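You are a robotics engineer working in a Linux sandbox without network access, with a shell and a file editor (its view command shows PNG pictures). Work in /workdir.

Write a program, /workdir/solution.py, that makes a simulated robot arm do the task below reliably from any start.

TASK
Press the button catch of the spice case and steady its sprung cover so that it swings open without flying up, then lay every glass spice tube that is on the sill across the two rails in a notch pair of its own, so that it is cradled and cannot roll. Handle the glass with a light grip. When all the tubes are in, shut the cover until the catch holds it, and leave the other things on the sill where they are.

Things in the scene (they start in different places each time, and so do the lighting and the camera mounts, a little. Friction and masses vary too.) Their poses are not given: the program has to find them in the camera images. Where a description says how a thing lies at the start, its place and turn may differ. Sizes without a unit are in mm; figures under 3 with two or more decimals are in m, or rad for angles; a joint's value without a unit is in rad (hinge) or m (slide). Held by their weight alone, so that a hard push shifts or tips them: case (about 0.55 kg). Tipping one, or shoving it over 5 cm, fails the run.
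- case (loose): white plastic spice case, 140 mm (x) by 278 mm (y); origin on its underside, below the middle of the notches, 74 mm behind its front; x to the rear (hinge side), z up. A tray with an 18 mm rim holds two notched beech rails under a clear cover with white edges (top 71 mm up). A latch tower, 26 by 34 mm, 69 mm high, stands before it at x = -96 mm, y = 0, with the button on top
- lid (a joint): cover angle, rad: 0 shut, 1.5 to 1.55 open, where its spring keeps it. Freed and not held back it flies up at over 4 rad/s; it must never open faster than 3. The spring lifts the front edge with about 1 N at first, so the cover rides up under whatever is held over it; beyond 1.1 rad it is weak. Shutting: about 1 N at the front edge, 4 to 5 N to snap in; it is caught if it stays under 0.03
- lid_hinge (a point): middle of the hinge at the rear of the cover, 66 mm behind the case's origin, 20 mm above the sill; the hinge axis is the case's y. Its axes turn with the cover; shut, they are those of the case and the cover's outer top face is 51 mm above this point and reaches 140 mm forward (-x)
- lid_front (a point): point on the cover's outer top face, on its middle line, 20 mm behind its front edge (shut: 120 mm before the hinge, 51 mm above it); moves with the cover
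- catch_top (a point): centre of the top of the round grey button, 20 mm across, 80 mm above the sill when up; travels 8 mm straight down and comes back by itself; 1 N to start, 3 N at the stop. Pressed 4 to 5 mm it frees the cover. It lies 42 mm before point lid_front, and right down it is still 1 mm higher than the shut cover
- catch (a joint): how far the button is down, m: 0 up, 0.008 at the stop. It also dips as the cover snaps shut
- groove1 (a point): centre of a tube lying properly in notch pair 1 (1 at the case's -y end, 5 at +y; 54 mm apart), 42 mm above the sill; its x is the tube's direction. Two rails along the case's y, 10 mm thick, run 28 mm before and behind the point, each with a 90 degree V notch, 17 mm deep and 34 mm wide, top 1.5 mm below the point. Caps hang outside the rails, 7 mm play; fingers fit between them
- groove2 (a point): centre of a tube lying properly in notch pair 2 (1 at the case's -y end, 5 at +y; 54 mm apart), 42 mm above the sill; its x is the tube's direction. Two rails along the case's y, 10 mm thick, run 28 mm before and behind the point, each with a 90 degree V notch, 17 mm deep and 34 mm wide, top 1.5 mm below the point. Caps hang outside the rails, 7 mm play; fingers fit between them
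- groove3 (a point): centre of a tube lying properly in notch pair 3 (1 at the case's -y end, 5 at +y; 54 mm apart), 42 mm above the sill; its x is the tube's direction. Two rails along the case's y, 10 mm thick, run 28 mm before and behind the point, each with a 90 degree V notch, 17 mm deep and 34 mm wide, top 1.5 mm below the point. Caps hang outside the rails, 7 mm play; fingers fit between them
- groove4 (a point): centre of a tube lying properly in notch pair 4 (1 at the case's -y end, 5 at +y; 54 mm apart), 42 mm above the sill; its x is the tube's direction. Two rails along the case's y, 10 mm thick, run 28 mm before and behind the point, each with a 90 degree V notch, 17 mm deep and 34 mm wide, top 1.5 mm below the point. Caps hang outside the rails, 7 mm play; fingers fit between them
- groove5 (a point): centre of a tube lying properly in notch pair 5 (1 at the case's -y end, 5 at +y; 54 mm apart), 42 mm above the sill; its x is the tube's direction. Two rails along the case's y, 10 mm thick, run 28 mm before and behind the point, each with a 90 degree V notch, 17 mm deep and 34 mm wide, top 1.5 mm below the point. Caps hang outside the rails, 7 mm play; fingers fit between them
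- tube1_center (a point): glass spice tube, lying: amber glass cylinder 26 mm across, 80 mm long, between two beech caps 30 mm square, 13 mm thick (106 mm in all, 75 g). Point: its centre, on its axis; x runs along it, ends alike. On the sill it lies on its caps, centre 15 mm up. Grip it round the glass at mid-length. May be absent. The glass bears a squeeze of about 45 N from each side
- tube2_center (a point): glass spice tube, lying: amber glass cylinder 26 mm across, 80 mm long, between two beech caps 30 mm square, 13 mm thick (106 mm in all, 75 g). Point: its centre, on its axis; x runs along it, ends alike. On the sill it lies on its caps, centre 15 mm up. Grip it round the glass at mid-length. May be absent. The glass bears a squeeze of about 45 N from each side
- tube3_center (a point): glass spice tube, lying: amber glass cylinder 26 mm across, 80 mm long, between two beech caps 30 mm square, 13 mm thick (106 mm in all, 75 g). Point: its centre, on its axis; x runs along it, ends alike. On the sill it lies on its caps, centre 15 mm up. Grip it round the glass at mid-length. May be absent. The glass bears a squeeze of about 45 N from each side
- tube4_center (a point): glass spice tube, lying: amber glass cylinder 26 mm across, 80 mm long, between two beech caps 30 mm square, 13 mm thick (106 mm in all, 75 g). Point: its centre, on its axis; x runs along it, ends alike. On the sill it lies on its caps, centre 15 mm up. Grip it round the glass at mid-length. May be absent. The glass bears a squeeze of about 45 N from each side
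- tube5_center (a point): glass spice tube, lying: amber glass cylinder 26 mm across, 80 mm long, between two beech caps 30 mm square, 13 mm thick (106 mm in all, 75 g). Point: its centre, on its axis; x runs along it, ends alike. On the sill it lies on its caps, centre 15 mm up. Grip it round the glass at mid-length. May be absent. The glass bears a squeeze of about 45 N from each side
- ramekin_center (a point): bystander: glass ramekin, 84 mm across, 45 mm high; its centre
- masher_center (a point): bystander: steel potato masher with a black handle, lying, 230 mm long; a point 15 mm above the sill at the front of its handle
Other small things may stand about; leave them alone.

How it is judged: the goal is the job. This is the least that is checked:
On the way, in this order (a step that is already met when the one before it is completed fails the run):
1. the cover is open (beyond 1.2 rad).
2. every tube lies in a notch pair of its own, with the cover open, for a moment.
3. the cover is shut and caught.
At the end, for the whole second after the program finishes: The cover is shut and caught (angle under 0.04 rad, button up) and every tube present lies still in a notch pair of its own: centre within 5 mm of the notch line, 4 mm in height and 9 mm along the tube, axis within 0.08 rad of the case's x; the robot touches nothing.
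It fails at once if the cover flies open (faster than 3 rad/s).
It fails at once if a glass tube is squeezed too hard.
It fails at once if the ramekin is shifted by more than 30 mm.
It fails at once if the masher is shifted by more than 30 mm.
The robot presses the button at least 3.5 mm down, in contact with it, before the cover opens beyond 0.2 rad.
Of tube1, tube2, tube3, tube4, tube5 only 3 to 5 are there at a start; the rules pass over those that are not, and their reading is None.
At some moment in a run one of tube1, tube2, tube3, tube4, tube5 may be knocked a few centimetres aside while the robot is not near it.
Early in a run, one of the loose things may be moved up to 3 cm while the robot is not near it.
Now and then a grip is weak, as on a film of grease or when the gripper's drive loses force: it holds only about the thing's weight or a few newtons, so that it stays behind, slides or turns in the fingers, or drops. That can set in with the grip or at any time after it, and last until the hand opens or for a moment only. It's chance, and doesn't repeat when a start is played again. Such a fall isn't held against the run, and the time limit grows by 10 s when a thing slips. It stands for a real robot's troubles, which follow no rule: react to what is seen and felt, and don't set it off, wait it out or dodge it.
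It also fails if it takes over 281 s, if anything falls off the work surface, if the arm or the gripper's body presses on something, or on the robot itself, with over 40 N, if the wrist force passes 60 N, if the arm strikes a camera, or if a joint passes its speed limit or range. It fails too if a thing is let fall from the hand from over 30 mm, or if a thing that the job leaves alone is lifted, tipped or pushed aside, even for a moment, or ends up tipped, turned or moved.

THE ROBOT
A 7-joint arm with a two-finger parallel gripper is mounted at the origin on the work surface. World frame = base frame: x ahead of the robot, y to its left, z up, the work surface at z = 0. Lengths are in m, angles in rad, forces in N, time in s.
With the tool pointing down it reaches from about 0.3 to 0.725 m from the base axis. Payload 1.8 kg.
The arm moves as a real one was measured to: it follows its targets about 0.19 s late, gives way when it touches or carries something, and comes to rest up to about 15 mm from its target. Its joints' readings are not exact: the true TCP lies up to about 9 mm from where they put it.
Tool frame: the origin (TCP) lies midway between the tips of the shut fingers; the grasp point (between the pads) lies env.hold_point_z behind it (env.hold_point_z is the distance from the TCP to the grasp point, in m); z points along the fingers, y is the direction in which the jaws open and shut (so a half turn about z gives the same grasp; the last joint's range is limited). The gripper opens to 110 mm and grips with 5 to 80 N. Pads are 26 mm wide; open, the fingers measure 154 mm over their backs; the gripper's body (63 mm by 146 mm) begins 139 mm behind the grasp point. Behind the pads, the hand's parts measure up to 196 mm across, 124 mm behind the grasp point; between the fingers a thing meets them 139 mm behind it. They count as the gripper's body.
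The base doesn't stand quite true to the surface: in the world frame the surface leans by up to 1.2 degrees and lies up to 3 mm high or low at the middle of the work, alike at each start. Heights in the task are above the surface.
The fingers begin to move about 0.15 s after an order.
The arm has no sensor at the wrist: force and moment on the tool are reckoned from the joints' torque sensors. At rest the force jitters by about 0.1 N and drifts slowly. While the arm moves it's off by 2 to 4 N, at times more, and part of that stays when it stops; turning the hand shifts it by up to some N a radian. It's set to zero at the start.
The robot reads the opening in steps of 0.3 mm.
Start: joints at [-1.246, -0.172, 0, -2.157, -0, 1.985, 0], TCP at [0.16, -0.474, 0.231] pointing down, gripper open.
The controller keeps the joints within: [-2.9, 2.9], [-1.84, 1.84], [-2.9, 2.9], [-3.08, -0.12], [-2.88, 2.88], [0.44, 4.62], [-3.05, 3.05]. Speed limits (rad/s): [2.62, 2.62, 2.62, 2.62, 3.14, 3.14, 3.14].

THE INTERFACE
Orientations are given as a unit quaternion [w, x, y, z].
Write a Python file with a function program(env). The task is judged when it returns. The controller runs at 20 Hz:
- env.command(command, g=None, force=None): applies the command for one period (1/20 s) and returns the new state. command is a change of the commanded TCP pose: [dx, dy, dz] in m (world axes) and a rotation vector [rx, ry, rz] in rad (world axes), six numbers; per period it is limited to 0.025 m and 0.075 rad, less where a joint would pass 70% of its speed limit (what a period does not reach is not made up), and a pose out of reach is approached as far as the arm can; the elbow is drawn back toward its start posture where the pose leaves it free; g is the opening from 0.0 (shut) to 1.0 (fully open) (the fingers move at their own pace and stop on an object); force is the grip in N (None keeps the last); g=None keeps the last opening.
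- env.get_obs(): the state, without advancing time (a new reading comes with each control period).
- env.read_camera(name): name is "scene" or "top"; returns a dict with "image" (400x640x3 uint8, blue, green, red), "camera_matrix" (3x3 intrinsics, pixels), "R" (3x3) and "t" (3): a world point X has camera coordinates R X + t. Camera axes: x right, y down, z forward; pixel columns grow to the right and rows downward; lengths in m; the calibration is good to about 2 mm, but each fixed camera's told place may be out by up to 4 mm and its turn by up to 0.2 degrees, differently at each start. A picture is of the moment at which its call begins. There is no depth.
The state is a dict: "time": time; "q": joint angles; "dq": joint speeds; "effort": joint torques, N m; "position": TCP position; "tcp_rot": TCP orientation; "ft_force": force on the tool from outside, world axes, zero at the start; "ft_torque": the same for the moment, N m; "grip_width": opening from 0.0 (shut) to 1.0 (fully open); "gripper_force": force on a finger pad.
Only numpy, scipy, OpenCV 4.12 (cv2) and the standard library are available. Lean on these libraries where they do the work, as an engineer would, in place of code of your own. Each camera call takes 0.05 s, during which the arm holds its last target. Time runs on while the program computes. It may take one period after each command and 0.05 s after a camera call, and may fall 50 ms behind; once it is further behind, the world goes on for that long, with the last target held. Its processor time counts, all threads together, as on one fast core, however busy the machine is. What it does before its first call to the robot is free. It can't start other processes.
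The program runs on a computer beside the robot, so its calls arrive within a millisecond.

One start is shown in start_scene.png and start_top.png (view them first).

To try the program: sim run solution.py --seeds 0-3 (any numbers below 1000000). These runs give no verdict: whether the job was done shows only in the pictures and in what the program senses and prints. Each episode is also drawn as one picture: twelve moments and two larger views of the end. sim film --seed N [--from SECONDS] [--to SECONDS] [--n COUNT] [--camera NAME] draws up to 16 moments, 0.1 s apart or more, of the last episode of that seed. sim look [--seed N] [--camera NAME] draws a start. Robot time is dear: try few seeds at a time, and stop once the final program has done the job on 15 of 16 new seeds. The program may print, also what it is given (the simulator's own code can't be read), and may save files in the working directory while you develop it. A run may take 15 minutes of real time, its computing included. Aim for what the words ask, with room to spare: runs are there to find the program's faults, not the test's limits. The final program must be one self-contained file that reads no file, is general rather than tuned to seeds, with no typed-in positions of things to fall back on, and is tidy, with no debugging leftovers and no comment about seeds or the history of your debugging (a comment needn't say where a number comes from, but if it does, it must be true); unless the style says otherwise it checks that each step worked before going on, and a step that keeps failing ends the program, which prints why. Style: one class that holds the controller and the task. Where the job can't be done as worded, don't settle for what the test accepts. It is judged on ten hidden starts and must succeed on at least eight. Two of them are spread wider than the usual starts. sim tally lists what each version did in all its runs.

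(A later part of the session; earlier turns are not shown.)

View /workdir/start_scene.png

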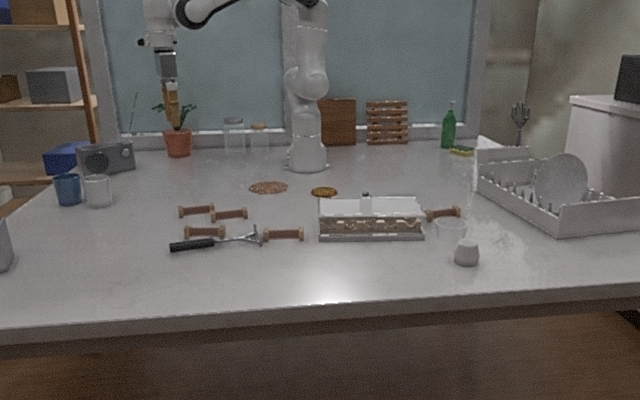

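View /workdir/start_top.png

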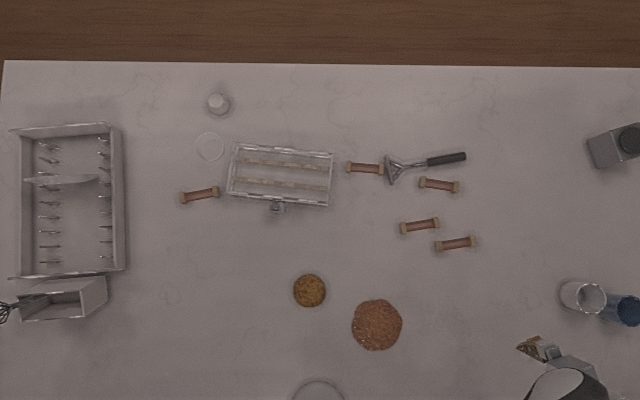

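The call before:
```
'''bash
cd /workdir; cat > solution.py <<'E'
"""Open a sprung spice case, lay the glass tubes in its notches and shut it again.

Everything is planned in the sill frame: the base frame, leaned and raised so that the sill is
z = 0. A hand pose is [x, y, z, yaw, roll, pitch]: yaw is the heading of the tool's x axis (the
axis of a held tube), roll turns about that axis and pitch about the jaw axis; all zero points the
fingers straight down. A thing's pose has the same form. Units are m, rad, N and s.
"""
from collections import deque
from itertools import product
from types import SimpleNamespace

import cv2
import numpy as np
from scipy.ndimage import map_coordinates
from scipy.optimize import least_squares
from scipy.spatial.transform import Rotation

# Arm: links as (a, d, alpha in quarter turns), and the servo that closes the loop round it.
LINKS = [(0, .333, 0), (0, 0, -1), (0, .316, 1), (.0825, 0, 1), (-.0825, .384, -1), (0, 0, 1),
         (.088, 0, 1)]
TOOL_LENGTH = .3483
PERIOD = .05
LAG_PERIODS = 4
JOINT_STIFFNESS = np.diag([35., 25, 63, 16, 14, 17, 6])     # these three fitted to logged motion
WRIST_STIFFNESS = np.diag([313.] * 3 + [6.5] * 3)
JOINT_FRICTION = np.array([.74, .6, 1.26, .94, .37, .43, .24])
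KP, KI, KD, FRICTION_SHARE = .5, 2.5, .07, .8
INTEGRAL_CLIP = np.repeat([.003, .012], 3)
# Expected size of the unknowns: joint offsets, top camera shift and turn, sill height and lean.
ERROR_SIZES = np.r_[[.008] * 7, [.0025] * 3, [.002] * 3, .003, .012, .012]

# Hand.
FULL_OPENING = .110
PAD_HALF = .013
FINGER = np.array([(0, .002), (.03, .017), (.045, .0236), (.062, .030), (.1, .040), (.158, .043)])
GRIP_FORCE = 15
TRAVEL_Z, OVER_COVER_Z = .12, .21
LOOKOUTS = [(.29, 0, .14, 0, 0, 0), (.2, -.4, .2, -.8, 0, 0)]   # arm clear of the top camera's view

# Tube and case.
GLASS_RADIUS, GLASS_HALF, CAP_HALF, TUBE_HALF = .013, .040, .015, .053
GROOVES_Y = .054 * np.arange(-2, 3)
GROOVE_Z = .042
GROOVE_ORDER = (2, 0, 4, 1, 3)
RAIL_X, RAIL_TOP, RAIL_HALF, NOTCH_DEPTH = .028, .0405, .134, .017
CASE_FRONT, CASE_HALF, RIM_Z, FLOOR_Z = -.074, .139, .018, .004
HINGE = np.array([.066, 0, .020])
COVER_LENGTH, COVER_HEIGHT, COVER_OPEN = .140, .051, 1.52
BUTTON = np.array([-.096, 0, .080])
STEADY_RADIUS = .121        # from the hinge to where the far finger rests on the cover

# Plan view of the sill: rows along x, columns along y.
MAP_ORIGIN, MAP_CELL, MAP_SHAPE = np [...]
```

```text
2 0.33 0.02 case 0.92 mash 0.96 5 min 0.90 false 0.65 fit 0.08 0.02 [ 0.569  0.174 -0.2  ] []
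3 0.25 0.04 case 0.91 mash 0.96 5 min 0.88 false 0.57 fit 0.08 0.02 [ 0.581 -0.002 -0.009] [(12, 0.044, 0.3, 0.0)]
4 0.41 0.62 case 0.88 mash 0.93 7 min 0.69 false 0.67 fit 0.26 0.26 [ 0.567  0.179 -0.202] [(5, 0.037, 0.0, 0.0), (2, 0.044, -0.3, 0.0)]
5 0.27 0.19 case 0.93 mash 0.96 5 min 0.91 false 0.64 fit 0.06 0.04 [ 0.502  0.208 -0.096] [(-1, 0.044, -0.3, -0.15)]
6 0.19 0.01 case 0.91 mash 0.94 3 min 0.89 false 0.62 fit 0.07 0.02 [ 0.625  0.012 -0.081] []
7 0.19 0.02 case 0.92 mash 0.96 3 min 0.89 false 0.67 fit 0.07 0.01 [ 0.531  0.091 -0.209] [(10, 0.044, 0.15, 0.0)]
8 0.21 0.02 case 0.92 mash 0.93 4 min 0.85 false 0.65 fit 0.07 0.03 [ 0.539  0.172 -0.123] []
9 0.20 0.14 case 0.92 mash 0.96 4 min 0.68 false 0.64 fit 0.11 0.16 [0.563 0.128 0.116] [(7, 0.037, 0.3, 0.0)]
10 0.22 0.01 case 0.92 mash 0.96 4 min 0.69 false 0.66 fit 0.13 0.21 [ 0.633  0.108 -0.191] []
11 0.24 0.02 case 0.92 mash 0.88 4 min 0.90 false 0.60 fit 0.09 0.02 [0.505 0.153 0.067] [(19, 0.044, 0.15, 0.0)]
12 0.26 0.01 case 0.92 mash 0.91 4 min 0.90 false 0.67 fit 0.05 0.02 [ 0.614  0.189 -0.156] []
13 0.22 0.19 case 0.92 mash 0.94 4 min 0.90 false 0.62 fit 0.07 0.03 [0.528 0.194 0.012] [(-10, 0.044, 0.0, -0.15), (13, 0.044, -0.3, 0.0)]
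14 0.21 0.09 case 0.92 mash 0.95 4 min 0.71 false 0.65 fit 0.12 0.15 [0.632 0.236 0.105] [(9, 0.037, 0.3, 0.0)]
15 0.19 0.01 case 0.92 mash 0.95 2 min 0.77 false 0.64 fit 0.08 0.03 [ 0.554  0.242 -0.217] []
16 0.25 0.02 case 0.93 mash 0.95 5 min 0.91 false 0.68 fit 0.05 0.03 [ 0.627  0.14  -0.057] []
17 0.20 0.01 case 0.89 mash 0.93 4 min 0.89 false 0.62 fit 0.08 0.02 [ 0.564 -0.042 -0.091] []
18 0.26 0.14 case 0.91 mash 0.96 6 min 0.70 false 0.75 fit 0.10 0.18 [ 0.67   0.013 -0.211] [(8, 0.044, 0.0, 0.0), (8, 0.037, -0.3, 0.0)]
19 0.28 0.28 case 0.89 mash 0.96 6 min 0.68 false 0.67 fit 0.16 0.16 [ 0.617  0.075 -0.197] [(5, 0.044, 0.0, 0.0), (3, 0.044, -0.3, -0.04)]
20 0.23 0.02 case 0.90 mash 0.78 5 min 0.86 false 0.63 fit 0.06 0.02 [ 0.554  0.119 -0.011] []
21 0.21 0.01 case 0.90 mash 0.97 3 min 0.90 false 0.62 fit 0.07 0.02 [0.597 0.066 0.049] []
22 0.26 0.02 case 0.92 mash 0.92 5 min 0.87 false 0.62 fit 0.06 0.07 [ 0.575 -0.033  0.053] []
23 0.25 0.02 case 0.88 mash 0.95 5 min 0.90 false 0.67 fit 0.15 0.02 [ 0.555  0.234 -0.195] []
24 0.23 0.01 case 0.91 mash 0.95 4 min 0.88 false 0.68 fit 0.06 0.03 [0.568 0.149 0.119] []
25 0.20 0.01 case 0.92 mash 0.96 3 min 0.92 false 0.60 fit 0.08 0.02 [ 0.603  0.174 -0.046] []
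26 0.24 0.01 case 0.91 mash 0.90 4 min 0.87 false 0.67 fit 0.10 0.02 [0.586 0.208 0.046] []
27 0.23 0.01 case 0.88 mash 0.96 4 min 0.84 false 0.70 fit 0.10 0.04 [ 0.593 -0.036 -0.238] []
28 0.27 0.02 case 0.89 mash 0.93 5 min 0.84 false 0.63 fit 0.10 0.02 [ 0.61   0.104 -0.215] []
29 0.19 0.03 case 0.91 mash 0.91 3 min 0.89 false 0.62 fit 0.09 0.02 [ 0.533  0.091 -0.091] [(9, 0.044, -0.3, 0.0)]
30 0.26 0.02 case 0.92 mash 0.94 5 min 0.72 false 0.63 fit 0.11 0.20 [0.597 0.214 0.048] [(9, 0.044, 0.0, 0.0)]
31 0.27 0.01 case 0.91 mash 0.96 4 min 0.85 false 0.67 fit 0.05 0.03 [ 0.63   0.025 -0.21 ] []
32 0.19 0.01 case 0.89 mash 0.97 3 min 0.84 false 0.64 fit 0.11 0.03 [ 0.503  0.207 -0.067] []
33 0.27 0.57 case 0.91 mash 0.93 6 min 0.68 false 0.67 fit 0.17 0.18 [ 0.565  0.053 -0.141] [(12, 0.044, 0.15, 0.0), (28, 0.044, 0.15, 0.0), (-1, 0.037, -0.3, 0.0), (11, 0.044, -0.3, 0.0)]
34 0.24 0.03 case 0.90 mash 0.95 5 min 0.90 false 0.63 fit 0.08 0.02 [0.617 0.08  0.019] [(11, 0.044, 0.15, 0.0), (7, 0.044, 0.0, 0.0)]
35 0.19 0.01 case 0.86 mash 0.94 3 min 0.85 false 0.63 fit 0.10 0.02 [0.625 0.066 0.177] []
36 0.19 0.01 case 0.89 mash 0.94 3 min 0.90 false 0.67 fit 0.10 0.01 [ 0.546  0.142 -0.071] []
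37 0.20 0.01 case 0.92 mash 0.95 3 min 0.86 false 0.63 fit 0.06 0.02 [0.617 0.137 0.08 ] [(8, 0.044, 0.0, 0.0)]
38 0.20 0.01 case 0.89 mash 0.96 3 min 0.83 false 0.62 fit 0.09 0.02 [ 0.623 -0.03   0.015] []
39 0.30 0.03 case 0.92 mash 0.96 6 min 0.71 false 0.70 fit 0.11 0.18 [0.64  0.181 0.159] [(8, 0.044, -0.15, -0.04)]
40 0.28 0.63 case 0.93 mash 0.95 6 min 0.69 false 0.70 fit 0.26 0.26 [ 0.45   0.233 -0.185] [(8, 0.044, -0.3, 0.04), (-3, 0.037, -0.3, 0.0)]
41 0.23 0.01 case 0.87 mash 0.96 4 min 0.86 false 0.66 fit 0.16 0.03 [0.609 0.158 0.112] []
42 0.26 0.02 case 0.91 mash 0.95 5 min 0.84 false 0.59 fit 0.05 0.02 [0.62  0.178 0.031] []
43 0.20 0.01 case 0.90 mash 0.95 3 min 0.92 false 0.61 fit 0.09 0.02 [0.55  0.099 0.103] []
44 0.21 0.01 case 0.93 mash 0.94 3 min 0.90 false 0.68 fit 0.05 0.03 [0.578 0.181 0.198] []
45 0.21 0.01 case 0.90 mash 0.97 3 min 0.90 false 0.61 fit 0.09 0.03 [0.61  0.184 0.108] []
46 0.20 0.01 case 0.92 mash 0.93 3 min 0.90 false 0.65 fit 0.09 0.01 [ 0.525  0.169 -0.005] []
47 0.25 0.01 case 0.93 mash 0.89 4 min 0.85 false 0.67 fit 0.07 0.03 [ 0.622  0.149 -0.151] []
48 0.22 0.01 case 0.90 mash 0.87 4 min 0.83 false 0.63 fit 0.09 0.03 [ 0.607 -0.006  0.033] []
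49 0.25 0.02 case 0.90 mash 0.93 5 min 0.87 false 0.65 fit 0.08 0.02 [0.571 0.036 0.049] []
50 0.23 0.02 case 0.91 mash 0.90 5 min 0.85 false 0.65 fit 0.08 0.02 [0.534 0.248 0.173] []
51 0.21 0.01 case 0.89 mash 0.96 3 min 0.83 false 0.65 fit 0.06 0.02 [ 0.65  -0.001 -0.151] []
52 0.21 0.01 case 0.92 mash 0.94 3 min 0.89 false 0.68 fit 0.06 0.02 [ 0.551  0.1   -0.211] []
53 0.32 0.05 case 0.90 mash 0.95 7 min 0.67 false 0.67 fit 0.17 0.19 [0.61  0.28  0.179] [(7, 0.044, -0.15, -0.04)]
54 0.21 0.03 case 0.90 mash 0.92 4 min 0.81 false 0.66 fit 0.08 0.02 [0.558 0.098 0.022] [(16, 0.044, -0.3, 0.0)]
55 0.22 0.12 case 0.91 mash 0.97 5 min 0.69 false 0.65 fit 0.16 0.19 [ 0.621  0.049 -0.14 ] [(8, 0.037, -0.3, 0.0)]
56 0.29 0.02 case 0.91 mash 0.95 6 min 0.69 false 0.67 fit 0.16 0.17 [0.559 0.202 0.099] [(8, 0.044, 0.0, 0.0)]
57 0.22 0.01 case 0.90 mash 0.97 4 min 0.86 false 0.66 fit 0.08 0.03 [ 0.602  0.077 -0.076] []
58 0.24 0.22 case 0.93 mash 0.87 5 min 0.69 false 0.62 fit 0.12 0.17 [ 0.539  0.123 -0.152] [(5, 0.037, -0.3, 0.0)]
59 0.25 0.02 case 0.90 mash 0.97 5 min 0.85 false 0.67 fit 0.10 0.02 [ 0.523  0.145 -0.088] [(10, 0.044, 0.15, 0.0)]
60 0.23 0.01 case 0.90 mash 0.97 4 min 0.87 false 0.67 fit 0.07 0.02 [0.629 0.188 0.161] []
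61 0.21 0.01 case 0.89 mash 0.95 3 min 0.89 false 0.60 fit 0.10 0.02 [0.607 0.181 0.06 ] []
```

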